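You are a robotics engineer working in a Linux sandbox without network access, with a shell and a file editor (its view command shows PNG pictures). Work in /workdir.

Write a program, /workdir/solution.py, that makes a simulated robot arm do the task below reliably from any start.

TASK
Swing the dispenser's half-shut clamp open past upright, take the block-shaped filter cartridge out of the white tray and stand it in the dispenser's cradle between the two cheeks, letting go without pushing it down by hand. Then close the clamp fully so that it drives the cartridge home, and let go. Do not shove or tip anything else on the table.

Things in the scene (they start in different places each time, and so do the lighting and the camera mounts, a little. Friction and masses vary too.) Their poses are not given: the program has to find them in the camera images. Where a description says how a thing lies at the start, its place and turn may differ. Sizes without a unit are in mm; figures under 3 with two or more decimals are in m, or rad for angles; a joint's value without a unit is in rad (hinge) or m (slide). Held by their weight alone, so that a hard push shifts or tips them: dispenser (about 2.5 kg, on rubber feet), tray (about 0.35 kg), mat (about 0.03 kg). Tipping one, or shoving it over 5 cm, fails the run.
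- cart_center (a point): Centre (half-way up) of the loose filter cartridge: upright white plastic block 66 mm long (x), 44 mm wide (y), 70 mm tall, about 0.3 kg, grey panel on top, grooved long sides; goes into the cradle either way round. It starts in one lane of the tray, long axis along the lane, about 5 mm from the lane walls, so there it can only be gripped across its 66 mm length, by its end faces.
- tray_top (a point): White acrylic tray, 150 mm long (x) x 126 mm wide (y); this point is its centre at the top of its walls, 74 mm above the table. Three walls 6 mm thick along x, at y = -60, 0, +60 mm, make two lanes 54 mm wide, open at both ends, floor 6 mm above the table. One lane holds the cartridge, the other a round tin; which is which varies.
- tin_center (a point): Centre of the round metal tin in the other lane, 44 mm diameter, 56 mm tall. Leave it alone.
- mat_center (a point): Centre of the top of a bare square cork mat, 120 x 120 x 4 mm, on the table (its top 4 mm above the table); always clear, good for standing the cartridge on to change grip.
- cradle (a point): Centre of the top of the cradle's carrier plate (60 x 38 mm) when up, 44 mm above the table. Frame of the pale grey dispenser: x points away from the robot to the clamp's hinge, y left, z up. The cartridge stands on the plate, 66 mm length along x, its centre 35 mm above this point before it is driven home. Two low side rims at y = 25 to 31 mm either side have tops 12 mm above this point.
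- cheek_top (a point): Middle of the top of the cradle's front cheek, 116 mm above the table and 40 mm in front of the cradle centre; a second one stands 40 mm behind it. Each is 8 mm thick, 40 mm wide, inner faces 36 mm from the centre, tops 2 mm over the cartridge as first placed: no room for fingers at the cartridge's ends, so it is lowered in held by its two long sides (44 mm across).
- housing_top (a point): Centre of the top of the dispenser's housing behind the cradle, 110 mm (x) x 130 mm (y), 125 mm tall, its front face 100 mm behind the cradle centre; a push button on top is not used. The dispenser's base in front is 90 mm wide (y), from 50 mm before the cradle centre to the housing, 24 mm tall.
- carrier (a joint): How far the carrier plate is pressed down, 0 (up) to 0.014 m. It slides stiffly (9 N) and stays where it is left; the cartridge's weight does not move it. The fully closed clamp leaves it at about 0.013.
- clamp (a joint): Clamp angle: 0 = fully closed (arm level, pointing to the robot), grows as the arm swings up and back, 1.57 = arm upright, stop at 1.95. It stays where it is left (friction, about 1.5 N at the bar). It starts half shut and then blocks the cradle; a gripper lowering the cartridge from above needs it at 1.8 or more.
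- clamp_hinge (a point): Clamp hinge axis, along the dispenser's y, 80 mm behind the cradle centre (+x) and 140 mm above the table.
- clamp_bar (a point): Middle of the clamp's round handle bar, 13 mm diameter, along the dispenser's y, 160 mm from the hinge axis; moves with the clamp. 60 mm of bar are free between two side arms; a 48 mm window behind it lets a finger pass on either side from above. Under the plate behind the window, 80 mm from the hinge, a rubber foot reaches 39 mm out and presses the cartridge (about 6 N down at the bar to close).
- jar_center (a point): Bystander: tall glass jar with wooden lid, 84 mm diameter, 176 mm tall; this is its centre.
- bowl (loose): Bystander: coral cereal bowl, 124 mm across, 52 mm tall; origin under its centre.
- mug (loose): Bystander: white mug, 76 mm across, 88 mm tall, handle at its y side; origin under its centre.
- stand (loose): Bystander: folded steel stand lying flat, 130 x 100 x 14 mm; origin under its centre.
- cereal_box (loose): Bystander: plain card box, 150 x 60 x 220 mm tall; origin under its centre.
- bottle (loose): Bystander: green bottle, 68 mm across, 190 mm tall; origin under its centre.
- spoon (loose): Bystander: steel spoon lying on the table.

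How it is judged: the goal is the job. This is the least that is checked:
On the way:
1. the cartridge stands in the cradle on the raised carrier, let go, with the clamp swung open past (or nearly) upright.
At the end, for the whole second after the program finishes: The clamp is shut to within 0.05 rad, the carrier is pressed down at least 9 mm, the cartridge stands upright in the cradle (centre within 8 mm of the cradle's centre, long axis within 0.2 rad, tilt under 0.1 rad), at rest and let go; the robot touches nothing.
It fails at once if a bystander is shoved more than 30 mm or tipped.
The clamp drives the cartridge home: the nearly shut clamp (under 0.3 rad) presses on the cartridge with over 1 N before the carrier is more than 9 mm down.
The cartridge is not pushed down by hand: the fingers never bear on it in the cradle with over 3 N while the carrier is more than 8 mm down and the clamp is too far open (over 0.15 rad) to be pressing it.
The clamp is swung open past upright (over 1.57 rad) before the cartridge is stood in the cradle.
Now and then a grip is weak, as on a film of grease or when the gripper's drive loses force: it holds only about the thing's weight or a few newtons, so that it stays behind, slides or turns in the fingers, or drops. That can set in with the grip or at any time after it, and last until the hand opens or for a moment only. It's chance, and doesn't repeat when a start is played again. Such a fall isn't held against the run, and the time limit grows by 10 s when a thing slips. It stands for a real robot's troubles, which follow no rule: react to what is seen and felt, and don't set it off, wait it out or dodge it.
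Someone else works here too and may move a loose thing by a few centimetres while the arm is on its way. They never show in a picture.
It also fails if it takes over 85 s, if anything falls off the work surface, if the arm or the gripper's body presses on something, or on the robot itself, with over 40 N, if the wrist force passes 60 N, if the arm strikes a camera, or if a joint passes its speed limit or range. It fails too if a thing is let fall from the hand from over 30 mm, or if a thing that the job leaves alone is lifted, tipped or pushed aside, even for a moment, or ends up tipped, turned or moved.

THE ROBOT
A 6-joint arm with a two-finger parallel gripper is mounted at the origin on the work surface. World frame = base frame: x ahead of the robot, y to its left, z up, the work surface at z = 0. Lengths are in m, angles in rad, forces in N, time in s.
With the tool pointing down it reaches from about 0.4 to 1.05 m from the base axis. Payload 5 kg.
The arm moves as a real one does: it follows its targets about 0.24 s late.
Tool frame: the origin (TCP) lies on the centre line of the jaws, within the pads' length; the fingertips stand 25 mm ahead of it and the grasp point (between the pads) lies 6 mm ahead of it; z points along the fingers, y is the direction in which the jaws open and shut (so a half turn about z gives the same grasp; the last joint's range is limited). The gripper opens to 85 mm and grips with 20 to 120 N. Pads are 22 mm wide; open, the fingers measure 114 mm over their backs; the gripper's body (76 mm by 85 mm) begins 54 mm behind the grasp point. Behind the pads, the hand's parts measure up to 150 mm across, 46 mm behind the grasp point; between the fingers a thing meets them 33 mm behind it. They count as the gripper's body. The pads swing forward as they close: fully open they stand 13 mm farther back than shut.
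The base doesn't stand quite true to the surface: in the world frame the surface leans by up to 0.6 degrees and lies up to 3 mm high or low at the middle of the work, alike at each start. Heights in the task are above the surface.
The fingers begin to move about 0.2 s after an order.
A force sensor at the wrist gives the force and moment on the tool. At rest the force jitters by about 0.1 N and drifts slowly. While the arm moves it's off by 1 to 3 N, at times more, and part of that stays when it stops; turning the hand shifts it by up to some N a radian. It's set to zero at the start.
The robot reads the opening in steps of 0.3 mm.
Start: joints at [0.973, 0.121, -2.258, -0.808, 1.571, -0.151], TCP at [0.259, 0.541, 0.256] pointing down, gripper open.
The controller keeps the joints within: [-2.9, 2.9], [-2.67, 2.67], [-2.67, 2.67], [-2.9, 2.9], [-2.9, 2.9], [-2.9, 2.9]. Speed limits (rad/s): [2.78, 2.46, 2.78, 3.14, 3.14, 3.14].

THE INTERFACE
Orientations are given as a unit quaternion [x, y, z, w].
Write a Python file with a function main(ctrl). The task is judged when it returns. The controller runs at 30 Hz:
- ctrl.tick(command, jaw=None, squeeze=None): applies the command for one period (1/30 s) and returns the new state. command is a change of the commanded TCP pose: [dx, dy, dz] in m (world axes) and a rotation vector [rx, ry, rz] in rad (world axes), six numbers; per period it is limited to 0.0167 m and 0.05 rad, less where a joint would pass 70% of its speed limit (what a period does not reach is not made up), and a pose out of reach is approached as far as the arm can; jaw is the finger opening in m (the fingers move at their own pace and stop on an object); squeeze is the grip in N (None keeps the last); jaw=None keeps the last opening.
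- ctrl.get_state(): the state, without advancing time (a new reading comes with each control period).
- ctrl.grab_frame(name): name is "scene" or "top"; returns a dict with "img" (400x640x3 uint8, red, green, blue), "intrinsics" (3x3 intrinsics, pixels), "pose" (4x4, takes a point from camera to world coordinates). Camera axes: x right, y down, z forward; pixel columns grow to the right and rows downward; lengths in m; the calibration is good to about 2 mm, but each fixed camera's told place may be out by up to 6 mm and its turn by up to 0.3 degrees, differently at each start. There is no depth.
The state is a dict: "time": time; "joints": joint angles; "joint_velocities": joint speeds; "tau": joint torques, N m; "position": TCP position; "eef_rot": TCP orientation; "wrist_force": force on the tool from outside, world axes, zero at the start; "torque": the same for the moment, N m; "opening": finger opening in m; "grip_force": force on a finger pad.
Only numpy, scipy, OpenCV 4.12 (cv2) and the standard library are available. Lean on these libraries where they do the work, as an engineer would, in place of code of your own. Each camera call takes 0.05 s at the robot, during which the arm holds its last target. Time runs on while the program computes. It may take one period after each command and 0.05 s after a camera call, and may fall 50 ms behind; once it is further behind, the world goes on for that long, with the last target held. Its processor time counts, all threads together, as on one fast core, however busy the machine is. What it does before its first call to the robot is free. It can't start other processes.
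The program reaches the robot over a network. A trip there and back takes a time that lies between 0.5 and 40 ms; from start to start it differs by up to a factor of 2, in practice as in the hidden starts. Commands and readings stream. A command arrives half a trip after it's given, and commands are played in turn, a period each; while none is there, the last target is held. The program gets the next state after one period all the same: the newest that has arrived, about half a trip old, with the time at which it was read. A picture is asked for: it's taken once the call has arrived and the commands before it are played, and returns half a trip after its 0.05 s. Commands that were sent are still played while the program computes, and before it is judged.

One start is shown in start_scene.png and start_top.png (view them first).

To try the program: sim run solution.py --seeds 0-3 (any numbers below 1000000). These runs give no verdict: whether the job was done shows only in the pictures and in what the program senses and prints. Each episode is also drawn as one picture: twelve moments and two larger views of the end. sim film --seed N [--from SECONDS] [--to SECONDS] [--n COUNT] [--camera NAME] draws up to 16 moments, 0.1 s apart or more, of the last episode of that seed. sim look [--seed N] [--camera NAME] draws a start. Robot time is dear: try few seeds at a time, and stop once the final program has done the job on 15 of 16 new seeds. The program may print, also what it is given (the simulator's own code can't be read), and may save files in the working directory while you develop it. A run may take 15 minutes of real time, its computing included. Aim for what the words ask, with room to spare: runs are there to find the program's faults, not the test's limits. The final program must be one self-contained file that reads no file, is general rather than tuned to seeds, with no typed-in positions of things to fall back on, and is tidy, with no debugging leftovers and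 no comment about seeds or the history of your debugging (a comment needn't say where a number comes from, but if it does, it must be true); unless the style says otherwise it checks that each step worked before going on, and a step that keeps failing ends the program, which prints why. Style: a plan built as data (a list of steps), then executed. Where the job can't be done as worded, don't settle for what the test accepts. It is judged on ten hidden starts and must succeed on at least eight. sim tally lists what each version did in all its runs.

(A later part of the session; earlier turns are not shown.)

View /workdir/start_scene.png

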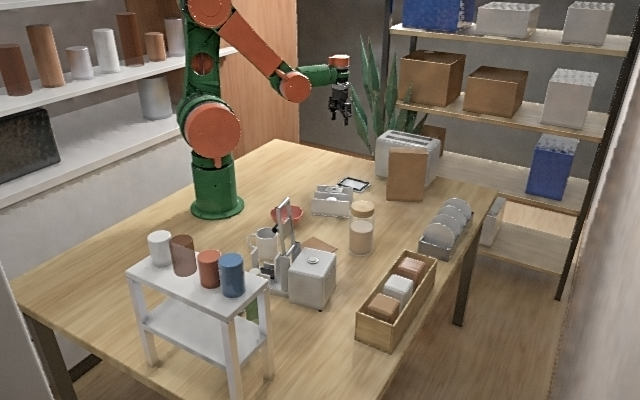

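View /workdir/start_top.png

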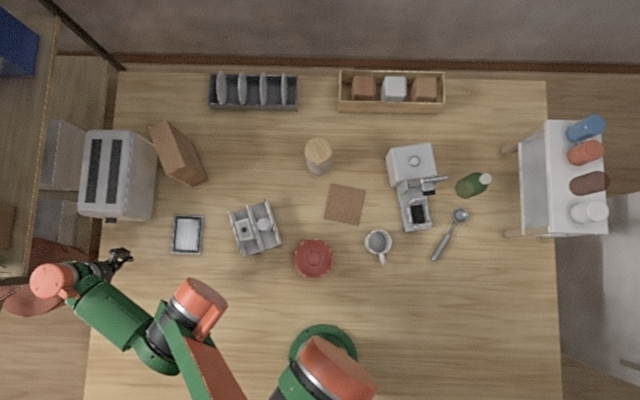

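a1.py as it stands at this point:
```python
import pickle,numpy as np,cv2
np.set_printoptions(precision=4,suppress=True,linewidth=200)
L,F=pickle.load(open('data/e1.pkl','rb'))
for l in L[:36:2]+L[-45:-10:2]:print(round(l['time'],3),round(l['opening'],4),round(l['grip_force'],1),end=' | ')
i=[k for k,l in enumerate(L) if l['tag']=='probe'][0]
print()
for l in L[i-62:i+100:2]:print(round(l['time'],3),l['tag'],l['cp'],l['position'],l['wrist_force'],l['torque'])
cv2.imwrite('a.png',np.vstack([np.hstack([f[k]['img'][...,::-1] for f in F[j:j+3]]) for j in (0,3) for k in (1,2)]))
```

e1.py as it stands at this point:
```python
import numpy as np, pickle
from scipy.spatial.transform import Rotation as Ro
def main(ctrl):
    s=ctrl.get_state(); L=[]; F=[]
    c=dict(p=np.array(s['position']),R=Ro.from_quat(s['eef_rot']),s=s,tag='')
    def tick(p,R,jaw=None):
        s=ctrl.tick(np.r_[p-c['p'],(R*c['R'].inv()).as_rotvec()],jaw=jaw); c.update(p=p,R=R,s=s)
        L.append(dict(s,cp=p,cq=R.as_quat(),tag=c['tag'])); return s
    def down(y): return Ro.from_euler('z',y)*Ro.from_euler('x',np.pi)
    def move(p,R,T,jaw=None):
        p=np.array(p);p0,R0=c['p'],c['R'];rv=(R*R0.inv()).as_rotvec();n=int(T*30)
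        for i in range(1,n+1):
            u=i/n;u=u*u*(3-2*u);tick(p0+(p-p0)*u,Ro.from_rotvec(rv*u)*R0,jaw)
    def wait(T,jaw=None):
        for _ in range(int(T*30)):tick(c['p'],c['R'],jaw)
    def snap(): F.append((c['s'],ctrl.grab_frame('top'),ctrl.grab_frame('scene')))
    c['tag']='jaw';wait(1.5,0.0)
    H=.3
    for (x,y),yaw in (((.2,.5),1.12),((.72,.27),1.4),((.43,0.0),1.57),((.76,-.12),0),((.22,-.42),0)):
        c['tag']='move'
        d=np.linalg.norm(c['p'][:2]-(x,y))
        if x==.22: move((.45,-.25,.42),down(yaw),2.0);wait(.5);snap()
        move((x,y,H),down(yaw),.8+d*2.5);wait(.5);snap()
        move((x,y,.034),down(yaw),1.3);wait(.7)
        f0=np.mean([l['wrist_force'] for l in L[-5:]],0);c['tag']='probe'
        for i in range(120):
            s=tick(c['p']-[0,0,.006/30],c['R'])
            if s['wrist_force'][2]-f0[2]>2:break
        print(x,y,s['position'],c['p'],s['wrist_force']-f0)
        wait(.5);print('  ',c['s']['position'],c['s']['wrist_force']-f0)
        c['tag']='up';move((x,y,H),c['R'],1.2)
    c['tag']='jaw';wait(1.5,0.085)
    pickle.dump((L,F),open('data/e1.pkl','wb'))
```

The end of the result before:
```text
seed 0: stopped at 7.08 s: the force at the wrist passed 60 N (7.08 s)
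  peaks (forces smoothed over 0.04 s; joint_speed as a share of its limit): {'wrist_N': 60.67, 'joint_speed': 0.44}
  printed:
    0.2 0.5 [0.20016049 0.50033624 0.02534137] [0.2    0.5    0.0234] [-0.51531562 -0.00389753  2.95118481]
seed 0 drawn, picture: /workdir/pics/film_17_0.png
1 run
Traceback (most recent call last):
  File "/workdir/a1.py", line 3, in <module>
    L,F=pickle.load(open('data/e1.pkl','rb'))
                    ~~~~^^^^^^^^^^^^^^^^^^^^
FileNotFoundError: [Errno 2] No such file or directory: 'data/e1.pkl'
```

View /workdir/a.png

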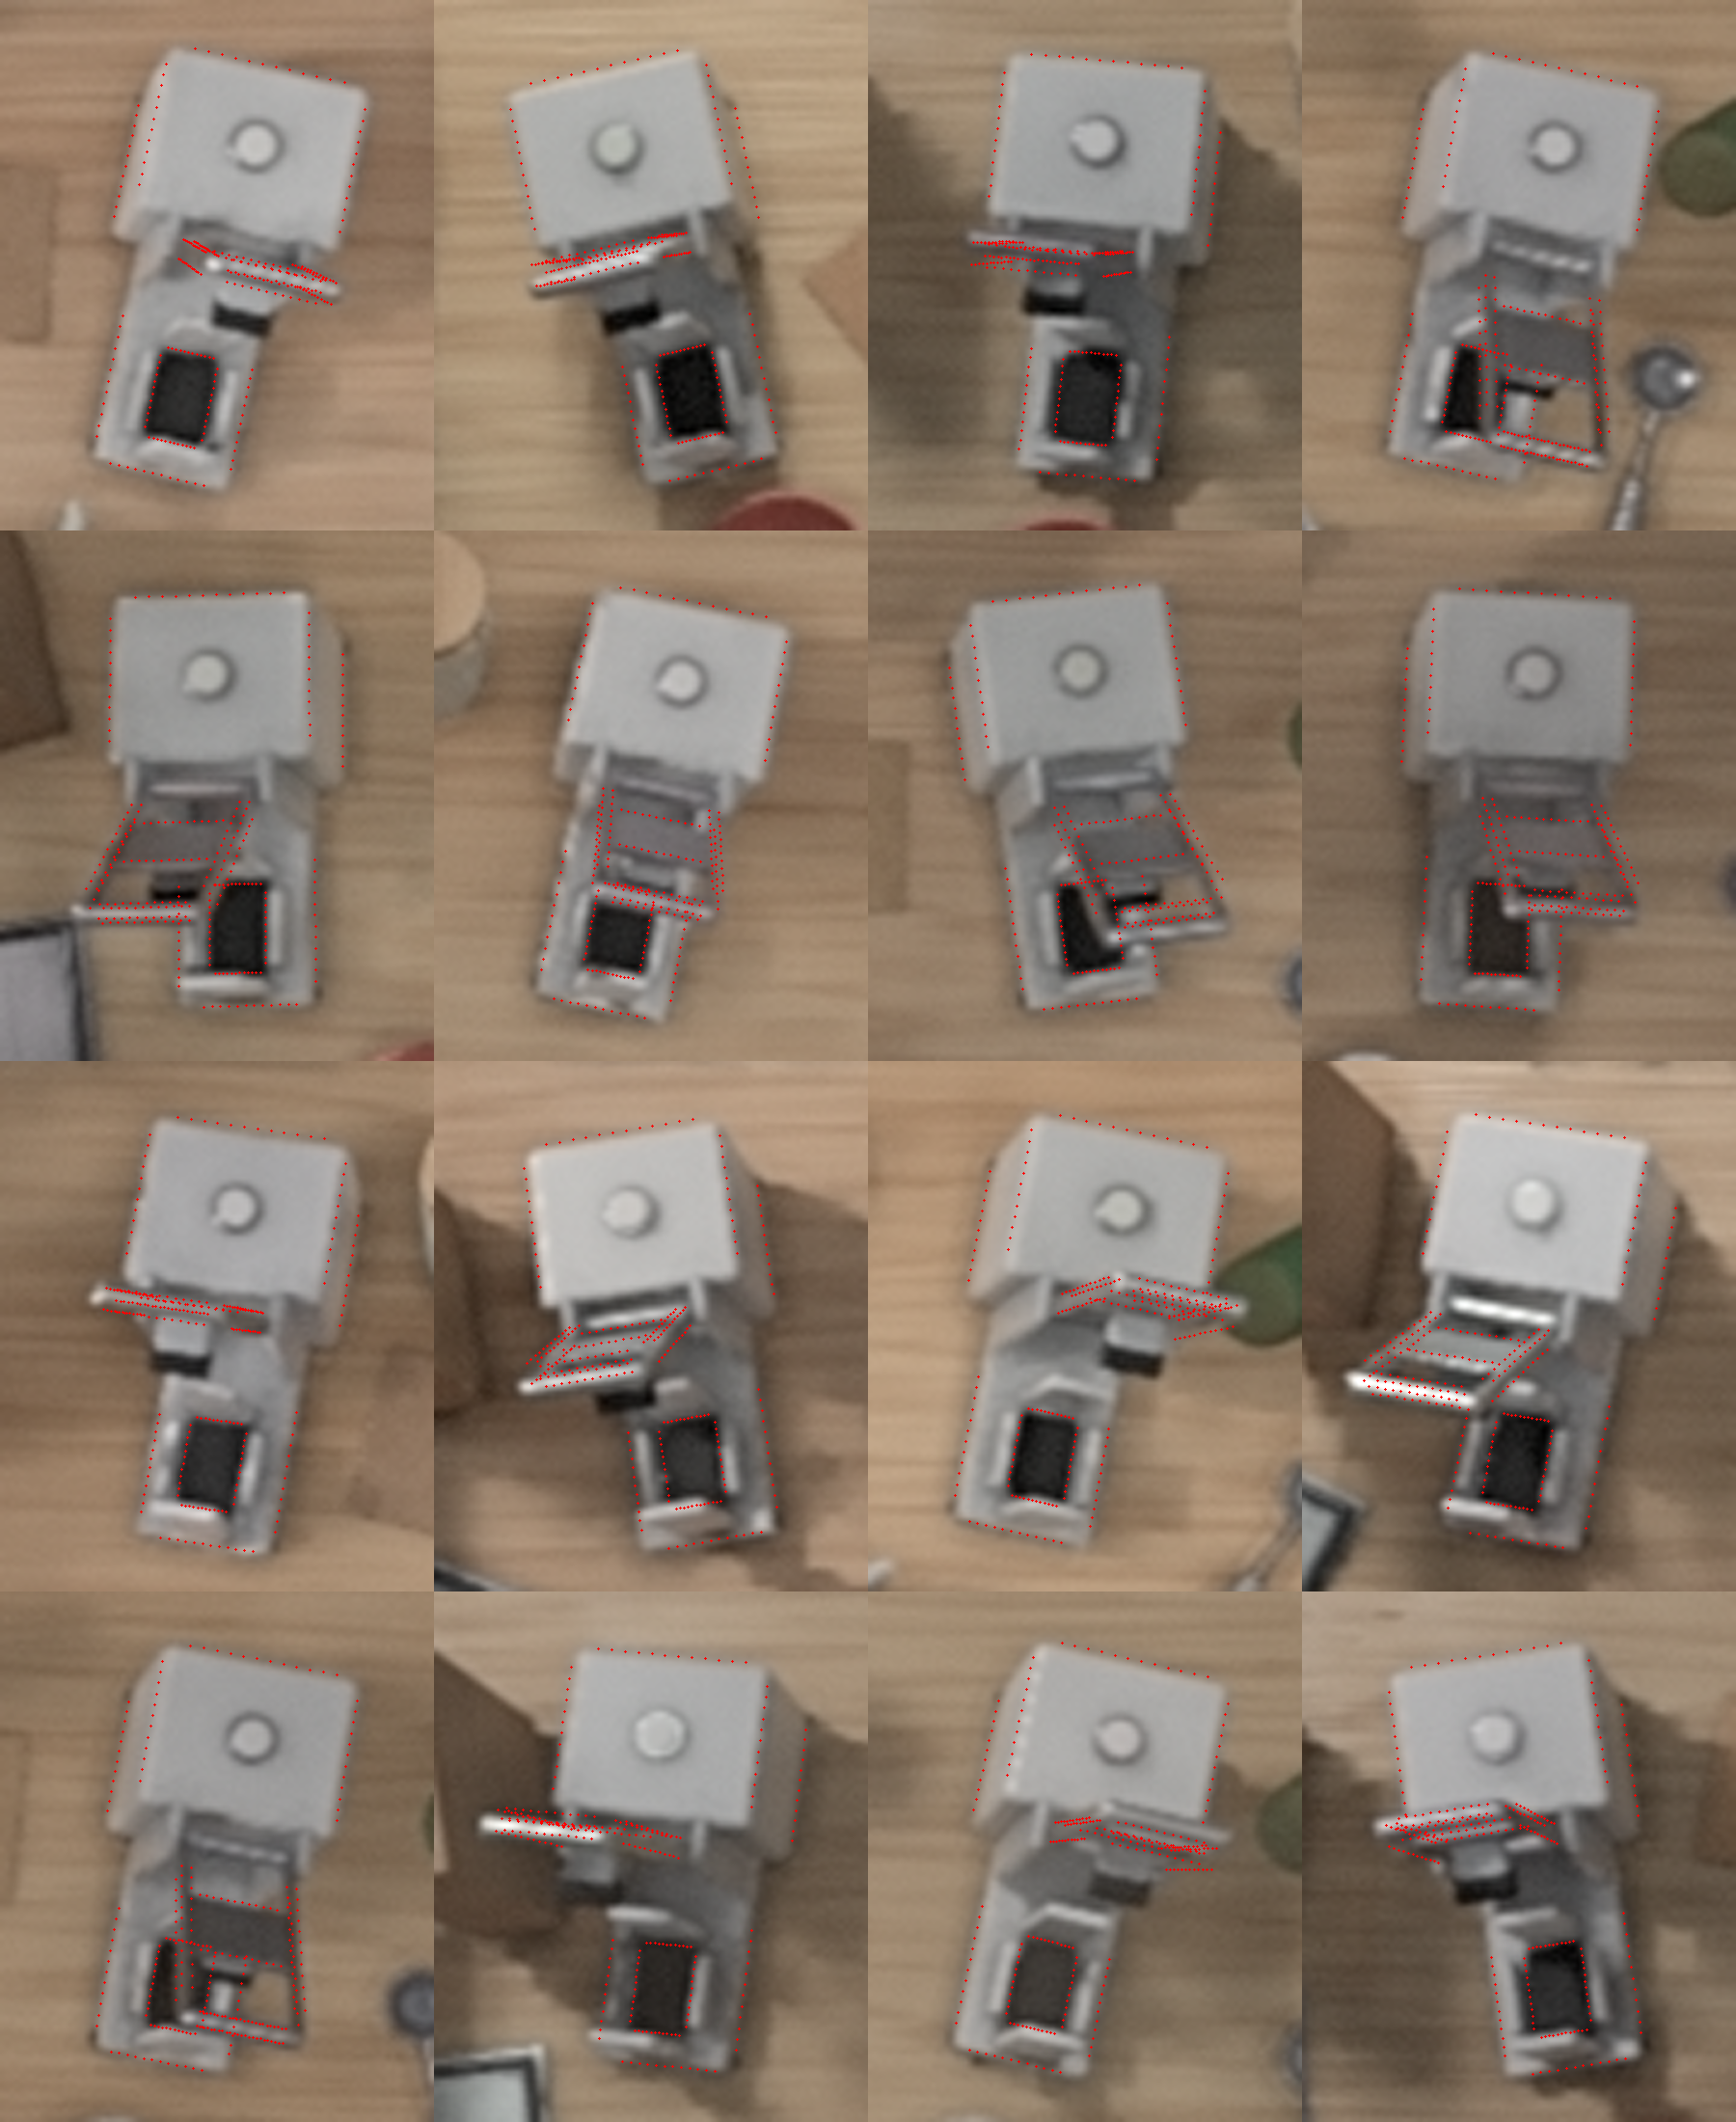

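```bash
cd /workdir; python3 - <<'E'
s=open('e1.py').read()
s=s.replace("move((x,y,.034),down(yaw),1.3)","move((x,y,.028 if x==.2 else .0325),down(yaw),1.3)").replace("range(120)","range(170)").replace(".006/30",".0025/30")
s=s.replace("        wait(.5);print","        tick(c['p']+[0,0,.004],c['R']);wait(.5);pickle.dump((L,F),open('data/e1.pkl','wb'));print")
open('e1.py','w').write(s)
E
sim run e1.py --seeds 0; python3 a1.py
```

View /workdir/a.png

```text
seed 0: ran (59.95 s)
  peaks (forces smoothed over 0.04 s; joint_speed as a share of its limit): {'wrist_N': 15.3, 'joint_speed': 0.68}
  printed:
    0.2 0.5 [0.2001629  0.50034873 0.02531187] [0.2        0.5        0.02416667] [-1.40519081 -1.70963887  5.6115859 ]
       [0.20046542 0.50083469 0.02913821] [-0.05185648  0.24641139  0.39046477]
    0.72 0.27 [0.7202545  0.27029562 0.02401073] [0.72       0.27       0.02283333] [-2.8760624   0.09902092  5.22536958]
       [0.72085925 0.27042386 0.02795087] [-0.01575023  0.27306336 -0.55224147]
    0.43 0.0 [4.55071042e-01 2.88993780e-04 2.84523552e-02] [0.43       0.         0.01833333] [0.32785375 0.07965673 0.01017913]
       [4.55769841e-01 1.57471242e-04 3.24792837e-02] [ 0.40520677 -0.28916508  0.07568367]
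    0.76 -0.12 [ 0.78509061 -0.11973519  0.02796681] [ 0.76       -0.12        0.01833333] [ 0.17212063  0.23165043 -0.060128  ]
       [ 0.78569547 -0.11991057  0.0320173 ] [-0.28844051 -0.06579207 -0.33243636]
    0.22 -0.42 [ 0.24510705 -0.41969719  0.027951  ] [ 0.22       -0.42        0.01833333] [-0.27071404  0.10681883  0.0793755 ]
       [ 0.24534028 -0.42033751  0.03197201] [ 0.02697375 -0.06905887 -0.34363467]
seed 0 drawn, picture: /workdir/pics/film_18_0.png
1 run
0.033 0.0853 0.0 | 0.1 0.0853 0.0 | 0.167 0.0853 0.0 | 0.233 0.082 0.0 | 0.3 0.0734 0.0 | 0.367 0.0637 0.0 | 0.433 0.0541 0.0 | 0.5 0.0438 0.0 | 0.567 0.0335 0.0 | 0.633 0.0229 0.0 | 0.7 0.0123 0.0 | 0.767 0.002 0.0 | 0.833 0.0 0.0 | 0.9 0.0 0.0 | 0.967 0.0 0.0 | 1.033 0.0 0.0 | 1.1 0.0 0.0 | 1.167 0.0 0.0 | 57.183 0.0 0.0 | 57.25 0.0 0.0 | 57.317 0.0 0.0 | 57.383 0.0037 0.0 | 57.45 0.0133 0.0 | 57.517 0.0232 0.0 | 57.583 0.0332 0.0 | 57.65 0.0432 0.0 | 57.717 0.0531 0.0 | 57.783 0.0631 0.0 | 57.85 0.0724 0.0 | 57.917 0.081 0.0 | 57.983 0.085 0.0 | 58.05 0.085 0.0 | 58.117 0.085 0.0 | 58.183 0.085 0.0 | 58.25 0.085 0.0 | 58.317 0.085 0.0 | 
2.933 move [0.2 0.5 0.3] [0.2006 0.5004 0.2991] [ 0.2497  0.1651 -0.1104] [ 0.0023 -0.0049 -0.002 ]
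3.108 move [0.2    0.5    0.2995] [0.2003 0.5003 0.2995] [0.4337 0.6208 0.006 ] [ 0.0005 -0.0096  0.0041]
3.175 move [0.2    0.5    0.2954] [0.2003 0.5003 0.2999] [ 0.0153  0.0771 -0.2741] [ 0.0018 -0.0064  0.0002]
3.242 move [0.2    0.5    0.2877] [0.2002 0.5003 0.3   ] [-0.0097  0.0852 -0.2431] [-0.0131  0.0011 -0.0073]
3.308 move [0.2    0.5    0.2769] [0.2004 0.5006 0.2998] [ 0.3173 -0.2073  0.1806] [-0.0033  0.0061  0.0073]
3.375 move [0.2    0.5    0.2632] [0.2008 0.5012 0.2978] [-0.3763 -0.4047  0.7207] [-0.0042  0.0036  0.0048]
3.442 move [0.2    0.5    0.2473] [0.201  0.5016 0.2921] [-0.0388  0.0819  1.5477] [-0.0035  0.0159  0.0027]
3.508 move [0.2    0.5    0.2295] [0.201  0.5018 0.2828] [0.6179 0.3475 0.0187] [-0.0026 -0.0004 -0.0031]
3.575 move [0.2    0.5    0.2102] [0.2011 0.5019 0.2706] [ 0.3247 -0.4797  0.5335] [ 0.0047  0.0069 -0.0018]
3.642 move [0.2  0.5  0.19] [0.2012 0.5021 0.256 ] [-0.8923 -0.1762 -0.7414] [-0.0042  0.0139 -0.0025]
3.708 move [0.2    0.5    0.1692] [0.2014 0.5023 0.2394] [-0.1435 -0.9581  0.5471] [-0.0033  0.0033 -0.0023]
3.775 move [0.2    0.5    0.1483] [0.2015 0.5024 0.2211] [ 0.2565 -0.4976  1.0584] [ 0.0003  0.0124 -0.0052]
3.842 move [0.2    0.5    0.1278] [0.2015 0.5025 0.2016] [0.9131 0.3589 0.8137] [ 0.0035 -0.0034  0.0003]
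3.908 move [0.2   0.5   0.108] [0.2015 0.5025 0.1811] [ 0.9843  0.2672 -0.4662] [ 0.0048  0.0055 -0.0064]
3.975 move [0.2    0.5    0.0894] [0.2014 0.5023 0.1602] [-0.3481 -0.2273  0.0914] [ 0.0065  0.0006 -0.0005]
4.042 move [0.2    0.5    0.0725] [0.2011 0.5019 0.1392] [0.3173 0.3857 1.3465] [ 0.0401 -0.0205  0.0057]
4.108 move [0.2    0.5    0.0576] [0.2004 0.5007 0.1182] [ 0.7443 -0.2342  0.3748] [0.0103 0.0003 0.0001]
4.175 move [0.2    0.5    0.0453] [0.1996 0.4994 0.0982] [-0.0374 -1.3238  0.0113] [-0.0027  0.0009  0.0036]
4.242 move [0.2   0.5   0.036] [0.1991 0.4985 0.08  ] [ 0.2166 -0.5825  0.4241] [0.0024 0.0091 0.0027]
4.308 move [0.2    0.5    0.0301] [0.1987 0.498  0.064 ] [ 0.1327  0.2156 -0.9109] [ 0.0168 -0.0042 -0.0019]
4.375 move [0.2   0.5   0.028] [0.1984 0.4975 0.0504] [-0.7723  1.0498 -0.4908] [ 0.0112 -0.0045  0.002 ]
4.442 move [0.2   0.5   0.028] [0.1981 0.4969 0.0396] [ 0.1015 -0.1075 -0.6915] [ 0.0049 -0.0113  0.0001]
4.508 move [0.2   0.5   0.028] [0.1977 0.4964 0.0319] [ 0.2541 -0.0063 -1.1212] [ 0.0052 -0.0019 -0.0019]
4.575 move [0.2   0.5   0.028] [0.1976 0.4962 0.0277] [-0.1193  0.0193 -1.1652] [-0.0048  0.0033  0.0063]
4.642 move [0.2   0.5   0.028] [0.1982 0.4971 0.0272] [ 0.3724 -0.1801 -0.581 ] [-0.0023  0.009   0.0058]
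4.708 move [0.2   0.5   0.028] [0.1992 0.4988 0.0289] [-0.2431 -0.3883  0.1992] [ 0.0065 -0.0085  0.0062]
4.775 move [0.2   0.5   0.028] [0.2002 0.5003 0.0307] [-0.3322 -0.3783  0.239 ] [-0.0039  0.0085  0.0019]
4.842 move [0.2   0.5   0.028] [0.2007 0.5012 0.0317] [0.0189 0.2559 0.2627] [0.0056 0.0002 0.0002]
4.908 move [0.2   0.5   0.028] [0.2009 0.5016 0.0319] [ 0.3433 -0.0003 -0.1153] [ 0.0009 -0.0003 -0.0039]
4.975 move [0.2   0.5   0.028] [0.2009 0.5015 0.0315] [ 0.0104 -0.1648 -0.2178] [ 0.0018  0.0075 -0.0016]
5.042 move [0.2   0.5   0.028] [0.2007 0.5012 0.0307] [-0.2488 -0.4063 -0.13  ] [-0.0027 -0.0008  0.0005]
5.108 probe [0.2    0.5    0.0279] [0.2004 0.5007 0.0297] [-0.4152 -0.1449 -0.0543] [0.0033 0.0034 0.008 ]
5.175 probe [0.2    0.5    0.0278] [0.2002 0.5005 0.0291] [-0.2561 -0.4318 -0.1695] [ 0.0094  0.0016 -0.0063]
5.242 probe [0.2    0.5    0.0276] [0.2001 0.5003 0.0287] [-0.091  -0.1437  0.1355] [-0.0008  0.0081 -0.0056]
5.308 probe [0.2    0.5    0.0274] [0.2001 0.5003 0.0285] [-0.027  -0.0402 -0.1847] [-0.0085 -0.0013  0.0041]
5.375 probe [0.2    0.5    0.0273] [0.2002 0.5004 0.0285] [-0.0226  0.258   0.0835] [-0.0004 -0.0027  0.0036]
5.442 probe [0.2    0.5    0.0271] [0.2002 0.5004 0.0284] [-0.3363  0.1827  0.364 ] [-0.0006 -0.0014 -0.0005]
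5.508 probe [0.2    0.5    0.0269] [0.2002 0.5004 0.0282] [-0.0832 -0.0486  0.2652] [ 0.007  -0.0039 -0.0089]
5.575 probe [0.2    0.5    0.0268] [0.2002 0.5004 0.028 ] [ 0.0331  0.1033 -0.1561] [ 0.0036 -0.003  -0.0053]
5.642 probe [0.2    0.5    0.0266] [0.2002 0.5004 0.0278] [-0.0852  0.1072 -0.0179] [ 0.0067 -0.0026  0.0001]
5.708 probe [0.2    0.5    0.0264] [0.2001 0.5003 0.0275] [ 0.1439 -0.1383  0.202 ] [ 0.0066 -0.0021  0.0012]
5.775 probe [0.2    0.5    0.0262] [0.2001 0.5003 0.0273] [ 0.1052 -0.0354  0.426 ] [ 0.0087  0.001  -0.0048]
5.842 probe [0.2    0.5    0.0261] [0.2001 0.5003 0.0272] [ 0.3284 -0.1342  0.072 ] [ 0.0052 -0.0054  0.0015]
5.908 probe [0.2    0.5    0.0259] [0.2002 0.5003 0.027 ] [ 0.0353  0.205  -0.0024] [-0.0016 -0.0045  0.0095]
5.975 probe [0.2    0.5    0.0257] [0.2002 0.5003 0.0269] [0.017  0.0814 0.2319] [ 0.0025  0.0028 -0.0058]
6.042 probe [0.2    0.5    0.0256] [0.2002 0.5003 0.0267] [ 0.1636 -0.0263  0.142 ] [ 0.0011 -0.0055 -0.0044]
6.108 probe [0.2    0.5    0.0254] [0.2002 0.5003 0.0265] [0.0063 0.0015 0.2619] [ 0.0027 -0.0023 -0.0041]
6.175 probe [0.2    0.5    0.0252] [0.2002 0.5003 0.0264] [-0.0342  0.0762  0.1831] [ 0.004   0.0013 -0.0007]
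6.242 probe [0.2    0.5    0.0251] [0.2002 0.5003 0.0262] [-0.1757  0.4252 -0.0588] [ 0.0003 -0.0013 -0.0086]
6.308 probe [0.2    0.5    0.0249] [0.2002 0.5003 0.026 ] [-0.2027  0.0096 -0.1337] [ 0.0057 -0.0095 -0.0015]
6.375 probe [0.2    0.5    0.0247] [0.2002 0.5003 0.0259] [ 0.2798  0.2344 -0.242 ] [0.0046 0.0019 0.0039]
6.442 probe [0.2    0.5    0.0246] [0.2002 0.5003 0.0257] [-0.1094  0.2364 -0.0502] [ 0.0042 -0.0096 -0.0032]
6.508 probe [0.2    0.5    0.0244] [0.2002 0.5003 0.0255] [-0.2858 -0.0599  0.084 ] [-0.0023 -0.0053  0.0041]
6.575 probe [0.2    0.5    0.0242] [0.2002 0.5003 0.0254] [-0.166   0.0066  0.4732] [0.0032 0.0067 0.0019]
6.642 probe [0.2    0.5    0.0282] [0.2002 0.5004 0.0253] [-3.2948 -5.7328 10.4538] [-1.1414  0.6989  0.0041]
6.708 probe [0.2    0.5    0.0282] [0.2002 0.5004 0.0253] [-5.0467 -8.0427 14.022 ] [-1.6357  0.9732 -0.0055]
6.775 probe [0.2    0.5    0.0282] [0.2002 0.5004 0.0254] [-0.0383 -0.1628 -0.0056] [-0.0038  0.0021 -0.0038]
6.842 probe [0.2    0.5    0.0282] [0.2003 0.5006 0.0261] [ 0.0325  0.0149 -0.0006] [ 0.004   0.0005 -0.0039]
6.908 probe [0.2    0.5    0.0282] [0.2006 0.5011 0.0274] [-0.4086  0.401   0.2377] [0.0054 0.0016 0.    ]
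6.975 probe [0.2    0.5    0.0282] [0.2008 0.5014 0.0287] [0.0532 0.1743 0.2567] [ 0.0097 -0.0039 -0.0002]
7.042 probe [0.2    0.5    0.0282] [0.2008 0.5013 0.0292] [0.0077 0.1678 0.1765] [ 0.0069 -0.0081  0.0061]
7.108 probe [0.2    0.5    0.0282] [0.2006 0.501  0.0292] [-0.2366  0.3684 -0.0078] [ 0.001  -0.0058 -0.004 ]
7.175 up [0.2    0.5    0.0288] [0.2004 0.5007 0.0291] [-0.2351  0.3375 -0.1771] [-0.0012  0.0047 -0.0069]
7.242 up [0.2    0.5    0.0335] [0.2003 0.5006 0.029 ] [ 0.2523  0.3213 -0.112 ] [ 0.0126 -0.0065  0.0023]
7.308 up [0.2    0.5    0.0424] [0.2001 0.5003 0.0288] [ 0.3138  0.2408 -0.2247] [ 0.0058 -0.0045  0.0126]
7.375 up [0.2   0.5   0.055] [0.1997 0.4996 0.0292] [ 0.619   0.2773 -0.6528] [ 0.0113 -0.0043  0.008 ]
7.442 up [0.2    0.5    0.0706] [0.1991 0.4986 0.0318] [-0.4703  0.777  -1.3167] [-0.0044 -0.0087 -0.0114]
7.508 up [0.2    0.5    0.0888] [0.1987 0.4979 0.0382] [-0.4196  0.3807 -1.4303] [0.0105 0.     0.0014]
7.575 up [0.2    0.5    0.1089] [0.1986 0.4978 0.0485] [ 0.4617  0.4104 -1.9303] [ 0.009   0.0031 -0.0003]
7.642 up [0.2    0.5    0.1304] [0.1988 0.4981 0.0624] [-0.4102 -0.398  -1.1866] [ 0.0048 -0.0029  0.0018]
7.708 up [0.2    0.5    0.1528] [0.1991 0.4986 0.0792] [-0.4284  1.0646 -0.8038] [ 0.0118  0.0054 -0.0035]
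7.775 up [0.2    0.5    0.1754] [0.1995 0.4993 0.0985] [-0.3309  0.3575 -0.6037] [ 0.0069 -0.0051 -0.0039]
7.842 up [0.2    0.5    0.1977] [0.2    0.5    0.1195] [ 0.5601  0.4474 -0.1298] [-0.0033 -0.0076  0.0082]
7.908 up [0.2    0.5    0.2193] [0.2004 0.5007 0.1418] [-0.2582  2.3988  1.3613] [ 0.0416 -0.0291  0.0006]
7.975 up [0.2    0.5    0.2394] [0.2004 0.5007 0.1641] [-0.9846 -0.1599 -0.5304] [-0.0004 -0.0105 -0.0028]
8.042 up [0.2    0.5    0.2575] [0.2003 0.5006 0.1863] [-0.6264  0.1626 -0.6794] [0.0032 0.0013 0.0007]
8.108 up [0.2    0.5    0.2732] [0.2005 0.5009 0.2083] [-0.2573 -0.2286  0.9832] [-0.0009 -0.0052  0.0018]
8.175 up [0.2    0.5    0.2857] [0.2007 0.5013 0.2295] [-0.9309  1.0766  0.56  ] [ 0.0125 -0.0073 -0.0039]
8.242 up [0.2    0.5    0.2947] [0.2009 0.5015 0.2488] [0.3027 0.4132 1.0485] [-0.0012 -0.0036  0.0059]
8.308 up [0.2    0.5    0.2994] [0.2009 0.5016 0.2657] [-0.0917 -0.4535  0.449 ] [ 0.0012 -0.0003  0.0009]
8.375 move [0.2004 0.4998 0.3   ] [0.2008 0.5014 0.2796] [-0.2907 -0.9383  0.5002] [-0.0091  0.0005  0.0045]
```

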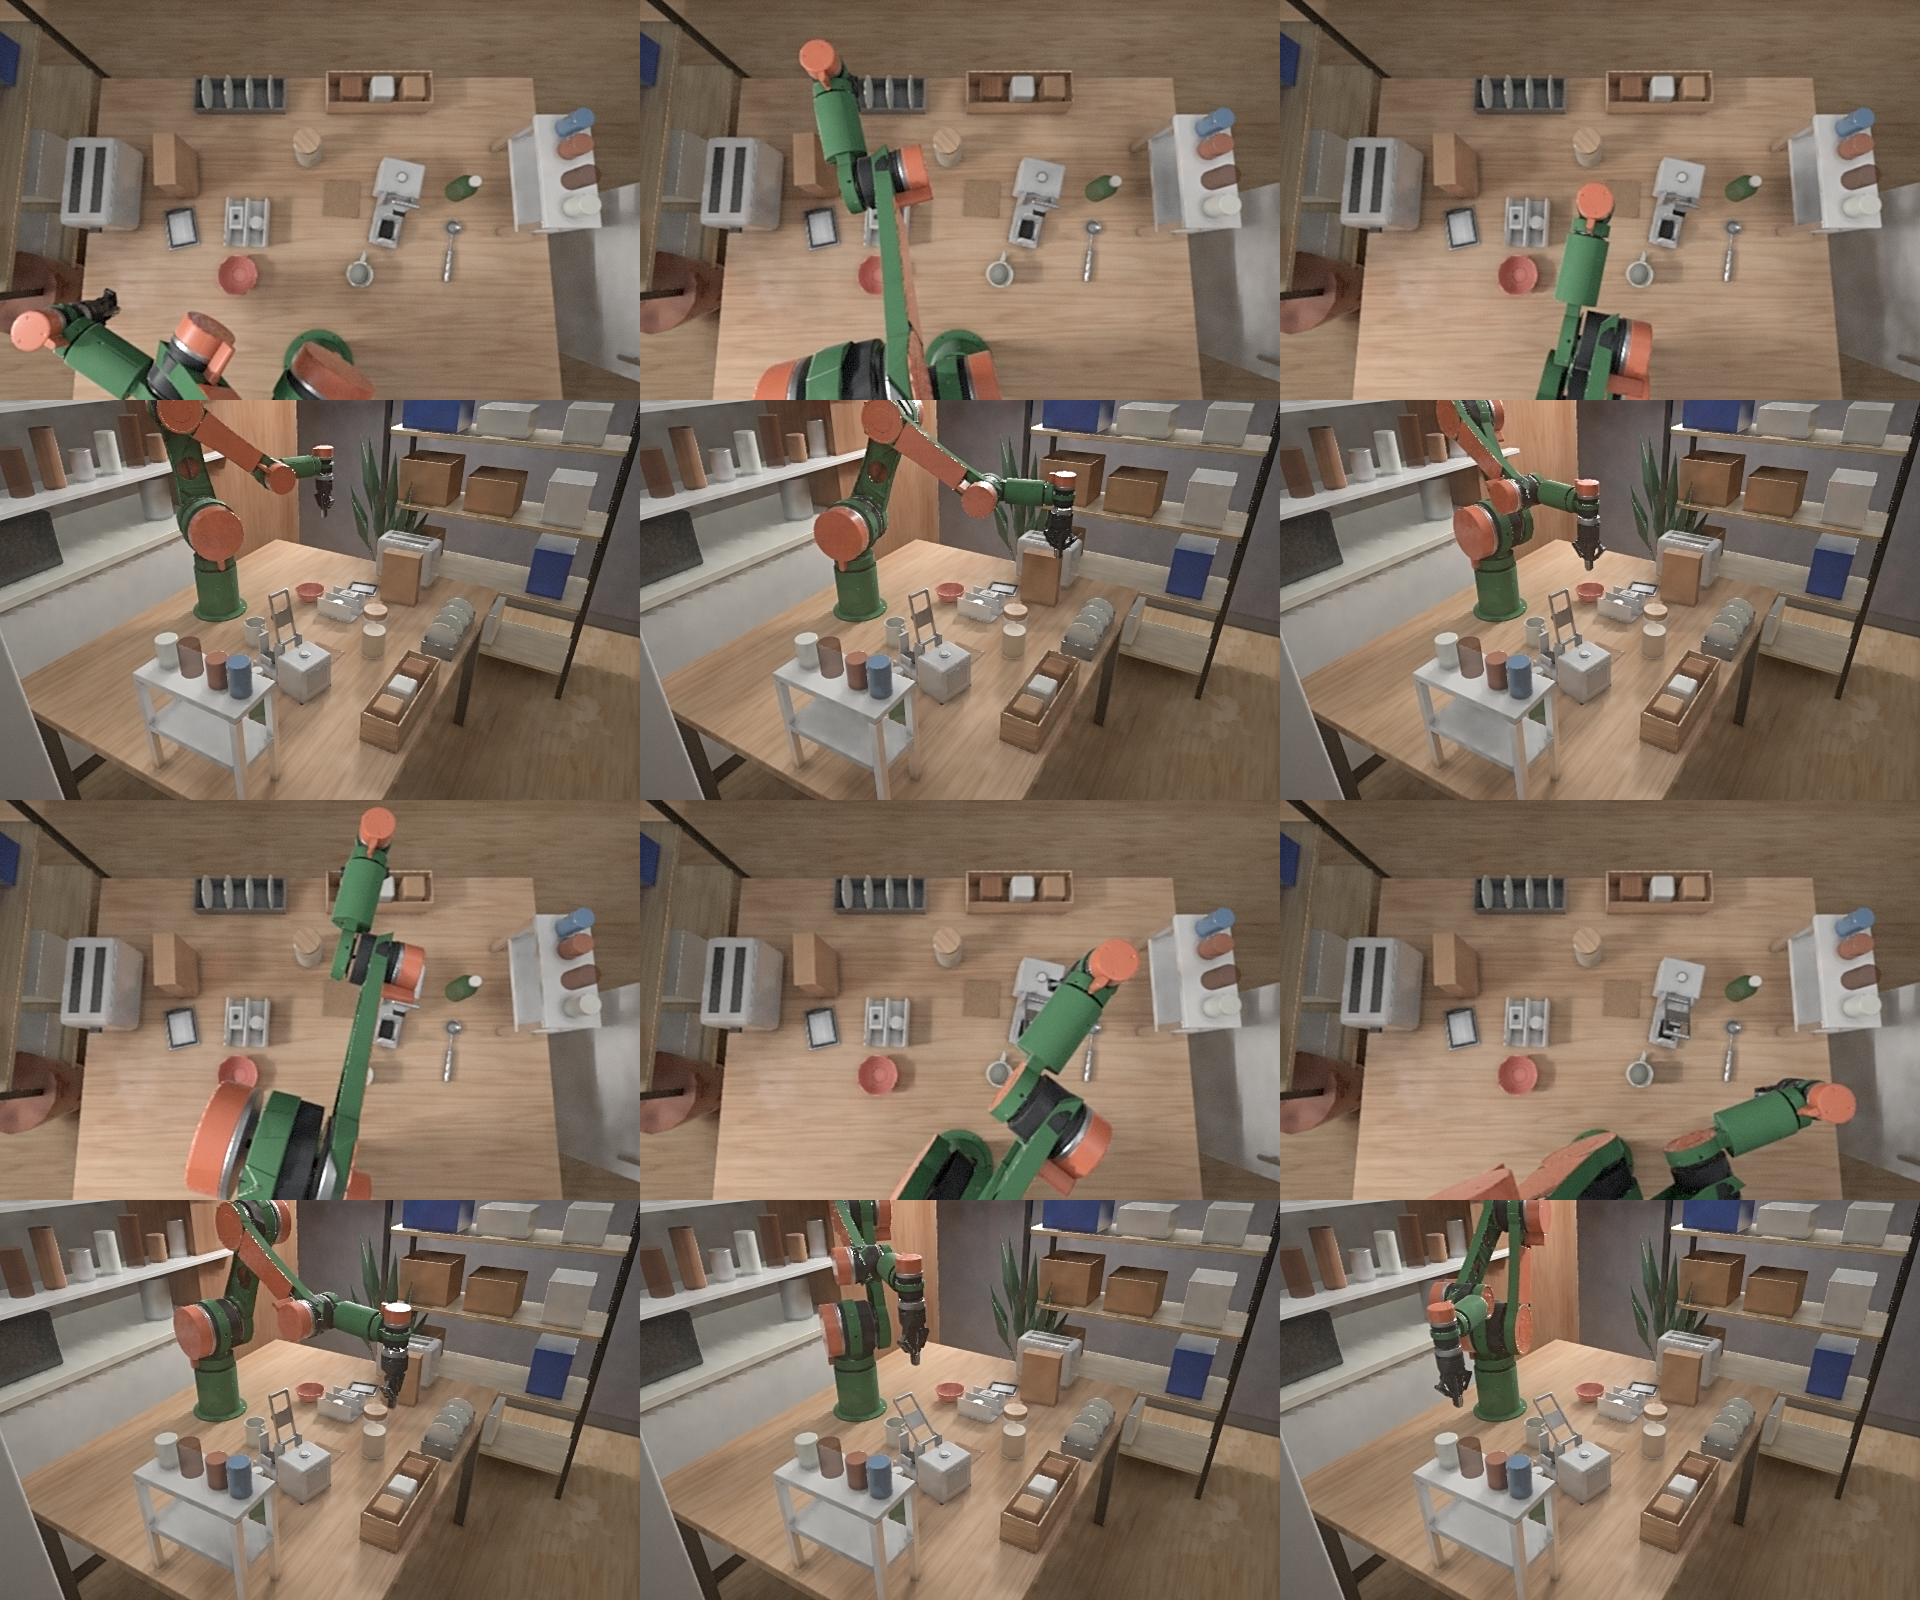

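```bash
cd /workdir; cat > a2.py <<'E'
import pickle,numpy as np
from scipy.spatial.transform import Rotation as Ro
from scipy.optimize import least_squares
np.set_printoptions(precision=4,suppress=True,linewidth=200)
L,F=pickle.load(open('data/e1.pkl','rb'))
q=np.array([l['joints'] for l in L]);p=np.array([l['position'] for l in L]);R=Ro.from_quat([l['eef_rot'] for l in L])
print(q.min(0),q.max(0))
for f in F: print(f[0]['joints'],f[0]['position'],(Ro.from_quat(f[0]['eef_rot'])*Ro.from_euler('x',np.pi)).as_euler('zyx'))
c,s=np.cos(q[:,0]),np.sin(q[:,0])
r=p[:,0]*c+p[:,1]*s;t=-p[:,0]*s+p[:,1]*c
print('lat',t.mean(),t.std())
import itertools
for a,b in itertools.product((1,-1),(1,-1)):
    a1=q[:,1];a2=a1+a*q[:,2];a3=a2+b*q[:,3]
    A=np.c_[np.ones(len(q)),np.sin(a1),np.cos(a1),np.sin(a2),np.cos(a2)]
    print(a,b,a3.mean(),a3.std())
    for y in (r,p[:,2]):
        x,res,*_=np.linalg.lstsq(A,y,rcond=None);print('  ',x,np.std(A@x-y))
k=q[:,2].argmin();print(q[k],p[k],L[k]['cp'])
k=q[:,1].argmin();print(q[k],p[k],L[k]['cp'])
for l in L[::30]:print(round(l['time'],1),l['joints'],l['position']-l['cp'],l['wrist_force'])
E
python3 a2.py
```

```text
[-1.2333 -0.4809 -2.6708 -1.8033  1.5691 -1.7813] [ 1.0219  0.9299 -1.6676 -0.2506  1.5918 -0.0982]
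[ 1.0213 -0.1217 -2.3596 -0.6657  1.5708 -0.0984] [0.2006 0.5004 0.299 ] [ 1.1197  0.0007 -0.0012]
[ 0.2423  0.3925 -1.7556 -0.5788  1.5714 -1.1582] [0.7191 0.2709 0.3014] [ 1.4005 -0.0013  0.0009]
[-0.2092 -0.4764 -2.5855 -0.5344  1.5717 -1.7802] [0.4306 0.0011 0.299 ] [1.571  0.0037 0.0017]
[-0.2703  0.4337 -1.6699 -0.529   1.5912 -0.2727] [ 0.7841 -0.1192  0.3088] [ 0.0024 -0.0018  0.0206]
[-0.6586 -0.3051 -2.1402 -0.251   1.5889 -0.6596] [ 0.4758 -0.2493  0.4277] [ 0.0009 -0.0006  0.0224]
[-1.2319 -0.3003 -2.4478 -0.5589  1.5801 -1.2328] [ 0.2456 -0.4195  0.3097] [ 0.0008 -0.0028  0.0199]
lat 0.09173585076432465 0.001751909079160587
1 1 -2.8377570931972507 0.7144836428696418
   [ 0.37   -0.154   0.4695  0.0436  0.3998] 0.012625274087625054
   [ 0.0984 -0.5534  0.0842 -0.2931  0.1558] 0.014481472212190791
1 -1 -0.6402392220671983 0.8883246378279307
   [ 0.37   -0.154   0.4695  0.0436  0.3998] 0.012625274087625054
   [ 0.0984 -0.5534  0.0842 -0.2931  0.1558] 0.014481472212190791
-1 1 1.5800095887140608 0.01043757202978657
   [ 0.2488  0.417  -0.0012  0.4196 -0.0059] 0.0016015521521838669
   [0.1319 0.0017 0.4141 0.0078 0.4061] 0.0019472593183093429
-1 -1 3.777527459844113 0.9555151512289173
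   [ 0.2488  0.417  -0.0012  0.4196 -0.0059] 0.0016015521521838669
   [0.1319 0.0017 0.4141 0.0078 0.4061] 0.0019472593183093429
[-0.2013  0.1284 -2.6708 -1.2149  1.5702 -1.7717] [ 0.4557 -0.001   0.162 ] [0.43   0.     0.0843]
[-0.2108 -0.4809 -2.5869 -0.5345  1.5717 -1.7812] [0.4302 0.0005 0.3001] [0.43   0.     0.2879]
0.0 [ 0.9729  0.1213 -2.2587 -0.808   1.5708 -0.1511] [0. 0. 0.] [ 0.2933  0.1332 -0.0618]
1.0 [ 0.9729  0.1213 -2.2587 -0.808   1.5708 -0.1511] [-0. -0. -0.] [0.0662 0.0781 0.0952]
2.0 [ 0.9841  0.0609 -2.2881 -0.7769  1.5708 -0.1386] [ 0.0192  0.0132 -0.0143] [ 1.0293  0.5941 -0.0884]
3.1 [ 1.0216 -0.1236 -2.3599 -0.6652  1.5708 -0.0982] [0.0003 0.0003 0.0018] [ 0.2604  0.1019 -0.0063]
4.1 [ 1.0219  0.4693 -2.4621 -1.3564  1.5708 -0.0982] [-0.0001 -0.      0.0568] [-0.0359 -1.9748 -1.0212]
5.1 [ 1.0219  0.7671 -2.4107 -1.6092  1.5708 -0.0982] [0.0003 0.0006 0.0015] [-0.4956 -0.1352 -0.6552]
6.1 [ 1.0219  0.7765 -2.4081 -1.6149  1.5708 -0.0982] [0.0002 0.0003 0.0011] [-0.0261  0.1673  0.1133]
7.1 [ 1.0219  0.7682 -2.4098 -1.6098  1.5708 -0.0982] [0.0005 0.0008 0.001 ] [0.0057 0.0666 0.2888]
8.1 [ 1.0219  0.088  -2.4414 -0.9615  1.5708 -0.0982] [ 0.0006  0.0011 -0.0608] [-1.1386 -0.626   0.2581]
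9.1 [ 0.845  -0.1079 -2.3487 -0.6666  1.5708 -0.3231] [-0.0681  0.03   -0.0018] [0.0922 0.1849 0.9209]
10.1 [ 0.3452  0.2372 -1.9768 -0.6384  1.5708 -0.9943] [-0.0608  0.0267 -0.0026] [-0.026   1.1371 -1.434 ]
11.2 [ 0.2415  0.3941 -1.7539 -0.5785  1.5716 -1.1587] [-0.0001  0.0005  0.0056] [-0.7043  0.0998 -0.0677]
12.2 [ 0.2411  0.7433 -1.8228 -0.9895  1.5717 -1.1588] [-0.0012 -0.0001  0.0508] [-0.4889  1.2697 -0.4327]
13.2 [ 0.2411  0.8911 -1.7918 -1.1131  1.5717 -1.1588] [0.0003 0.0003 0.0013] [-0.6272  0.1139  0.0839]
14.2 [ 0.2411  0.8967 -1.7901 -1.1166  1.5719 -1.1588] [0.0002 0.0003 0.0011] [-0.7233  0.1445  0.2963]
15.2 [ 0.2411  0.9022 -1.7884 -1.1205  1.5719 -1.1588] [0.0002 0.0003 0.0011] [-0.6581  0.2322  0.3594]
16.2 [ 0.2411  0.9078 -1.7867 -1.1243  1.5719 -1.1588] [0.0002 0.0003 0.0011] [-0.52    0.065   0.0178]
17.2 [ 0.2411  0.9106 -1.7852 -1.1257  1.5717 -1.1589] [ 0.0004  0.0003 -0.0021] [-1.1222  0.2091  0.0011]
18.2 [ 0.2411  0.7031 -1.8241 -0.9549  1.5717 -1.1588] [ 0.0005  0.0003 -0.0757] [-2.1193 -1.0893 -1.2305]
19.2 [ 0.2226  0.3482 -1.8318 -0.6024  1.5717 -1.1911] [ 0.0352  0.0336 -0.005 ] [-1.7824  0.4472 -0.0847]
20.2 [-0.0772 -0.2677 -2.4661 -0.6242  1.5717 -1.6132] [ 0.0391  0.0365 -0.0002] [-1.482  -0.2328 -0.0573]
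21.4 [-0.2109 -0.4793 -2.5893 -0.5421  1.5717 -1.7812] [0.0007 0.0003 0.0226] [-1.0049  0.2116  0.8575]
22.4 [-0.2001  0.5437 -2.6513 -1.5893  1.5698 -1.7702] [0.0222 0.0002 0.0421] [-1.5158  1.2444 -0.8275]
23.4 [-0.1983  0.7314 -2.6166 -1.7563  1.5691 -1.7684] [0.0251 0.0003 0.0101] [-0.9198  0.1461  0.1664]
24.4 [-0.1983  0.743  -2.6137 -1.7649  1.5691 -1.7683] [0.0251 0.0003 0.0101] [-1.1266  0.1252  0.0064]
25.4 [-0.1983  0.7546 -2.6109 -1.7737  1.5691 -1.7683] [0.0251 0.0003 0.0101] [-0.9912  0.1451  0.0249]
26.4 [-0.1983  0.7661 -2.608  -1.7823  1.5691 -1.7683] [0.0251 0.0003 0.0101] [-1.0118 -0.1271  0.2389]
27.4 [-0.1983  0.7776 -2.605  -1.7908  1.5691 -1.7683] [0.0251 0.0003 0.0101] [-1.1165  0.1414  0.0531]
28.4 [-0.1983  0.789  -2.602  -1.7992  1.5691 -1.7683] [0.0251 0.0003 0.0101] [-0.9038  0.2549  0.3623]
29.4 [-0.1983  0.7776 -2.6044 -1.7919  1.5691 -1.7683] [0.0257 0.0002 0.0095] [-1.0111 -0.0632 -0.0038]
30.4 [-0.1982 -0.191  -2.6105 -0.835   1.5691 -1.7683] [ 0.0279 -0.0002 -0.0484] [-0.8592 -0.3824 -0.682 ]
31.4 [-0.229  -0.0969 -2.2964 -0.6009  1.5763 -1.325 ] [-0.0427  0.0252  0.0061] [-0.7858  0.3432 -0.37  ]
32.4 [-0.2693  0.4329 -1.6849 -0.5341  1.5896 -0.3007] [0.0191 0.0027 0.0016] [ 2.3231 -1.7385 -0.5507]
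33.5 [-0.2707  0.5367 -1.7204 -0.6852  1.5916 -0.2708] [0.0261 0.     0.0765] [ 1.5108 -1.0014  1.2376]
34.5 [-0.2707  0.8958 -1.7207 -1.0435  1.5916 -0.2708] [0.0253 0.0002 0.0116] [ 1.9783 -1.5286 -0.0587]
35.5 [-0.2707  0.903  -1.7188 -1.0477  1.5918 -0.2708] [0.0251 0.0003 0.0096] [ 1.4701 -1.9404  0.229 ]
36.5 [-0.2707  0.9083 -1.7172 -1.0515  1.5918 -0.2708] [0.0251 0.0003 0.0096] [ 1.9203 -1.5577  0.2293]
37.5 [-0.2707  0.9136 -1.7157 -1.0553  1.5918 -0.2708] [0.0251 0.0003 0.0096] [ 1.9197 -1.2962  0.222 ]
38.5 [-0.2707  0.9189 -1.7141 -1.059   1.5918 -0.2707] [0.0251 0.0003 0.0096] [ 1.9366 -1.5896  0.3191]
39.5 [-0.2707  0.9242 -1.7125 -1.0627  1.5916 -0.2706] [0.0251 0.0003 0.0096] [ 1.7665 -1.4426  0.2658]
40.5 [-0.2707  0.9295 -1.7108 -1.0663  1.5915 -0.2706] [0.0251 0.0003 0.0096] [ 2.0236 -1.1777  0.1637]
41.5 [-0.2707  0.8574 -1.7308 -1.0078  1.5915 -0.2706] [ 0.0236  0.0007 -0.0552] [ 2.213  -1.9699 -1.9044]
42.5 [-0.2718  0.4336 -1.6751 -0.5381  1.5915 -0.2725] [0.0387 0.0062 0.0023] [ 1.9227 -1.5728  0.0594]
43.5 [-0.4409  0.0382 -1.992  -0.4524  1.5915 -0.4408] [ 0.0768  0.0218 -0.0106] [ 2.6264 -1.823  -0.6438]
44.5 [-0.6568 -0.3035 -2.1393 -0.2539  1.589  -0.6567] [0.0271 0.001  0.0081] [ 1.8209 -1.3872 -0.0117]
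45.6 [-0.7345 -0.3403 -2.2028 -0.2798  1.588  -0.7347] [0.0511 0.0194 0.0228] [ 2.2097 -2.3167 -0.0297]
46.6 [-1.0752 -0.3682 -2.3998 -0.446   1.5829 -1.0738] [0.0534 0.021  0.025 ] [ 1.9567 -1.2632  0.7348]
47.6 [-1.2316 -0.3005 -2.4477 -0.5586  1.5801 -1.2325] [0.0258 0.0006 0.0098] [ 1.8875 -1.4876  0.2281]
48.7 [-1.233   0.189  -2.5876 -1.1903  1.58   -1.2332] [ 0.0261 -0.0023  0.0765] [ 1.8254 -3.1824  0.082 ]
49.7 [-1.2333  0.7075 -2.5461 -1.6685  1.58   -1.2332] [ 0.0255 -0.001   0.0116] [ 1.6397 -1.4182  0.399 ]
50.7 [-1.2333  0.7209 -2.5437 -1.6749  1.58   -1.2332] [0.025  0.0002 0.0096] [ 1.7316 -1.1167  0.595 ]
51.7 [-1.2333  0.7315 -2.5412 -1.683   1.58   -1.2332] [0.025  0.0003 0.0096] [ 1.4531 -1.3195  0.6048]
52.7 [-1.2332  0.742  -2.5386 -1.6909  1.58   -1.2332] [0.0251 0.0003 0.0096] [ 1.6599 -1.6951  0.1736]
53.7 [-1.2331  0.7525 -2.5359 -1.6987  1.58   -1.2332] [0.0251 0.0003 0.0096] [ 1.6388 -1.6149  0.451 ]
54.7 [-1.2331  0.7629 -2.5332 -1.7064  1.58   -1.2332] [0.0251 0.0003 0.0096] [ 1.7499 -1.4858  0.4432]
55.7 [-1.2331  0.7641 -2.5312 -1.7059  1.58   -1.2332] [ 0.0254 -0.0004  0.0071] [ 1.5901 -1.7875 -0.1969]
56.7 [-1.2331  0.2893 -2.5901 -1.2797  1.58   -1.2332] [ 0.0251  0.0004 -0.0723] [ 3.0534 -2.0439 -0.5298]
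57.7 [-1.2331 -0.2943 -2.4504 -0.5613  1.58   -1.2332] [0.0249 0.001  0.0059] [ 1.5112 -1.6642 -0.0835]
```

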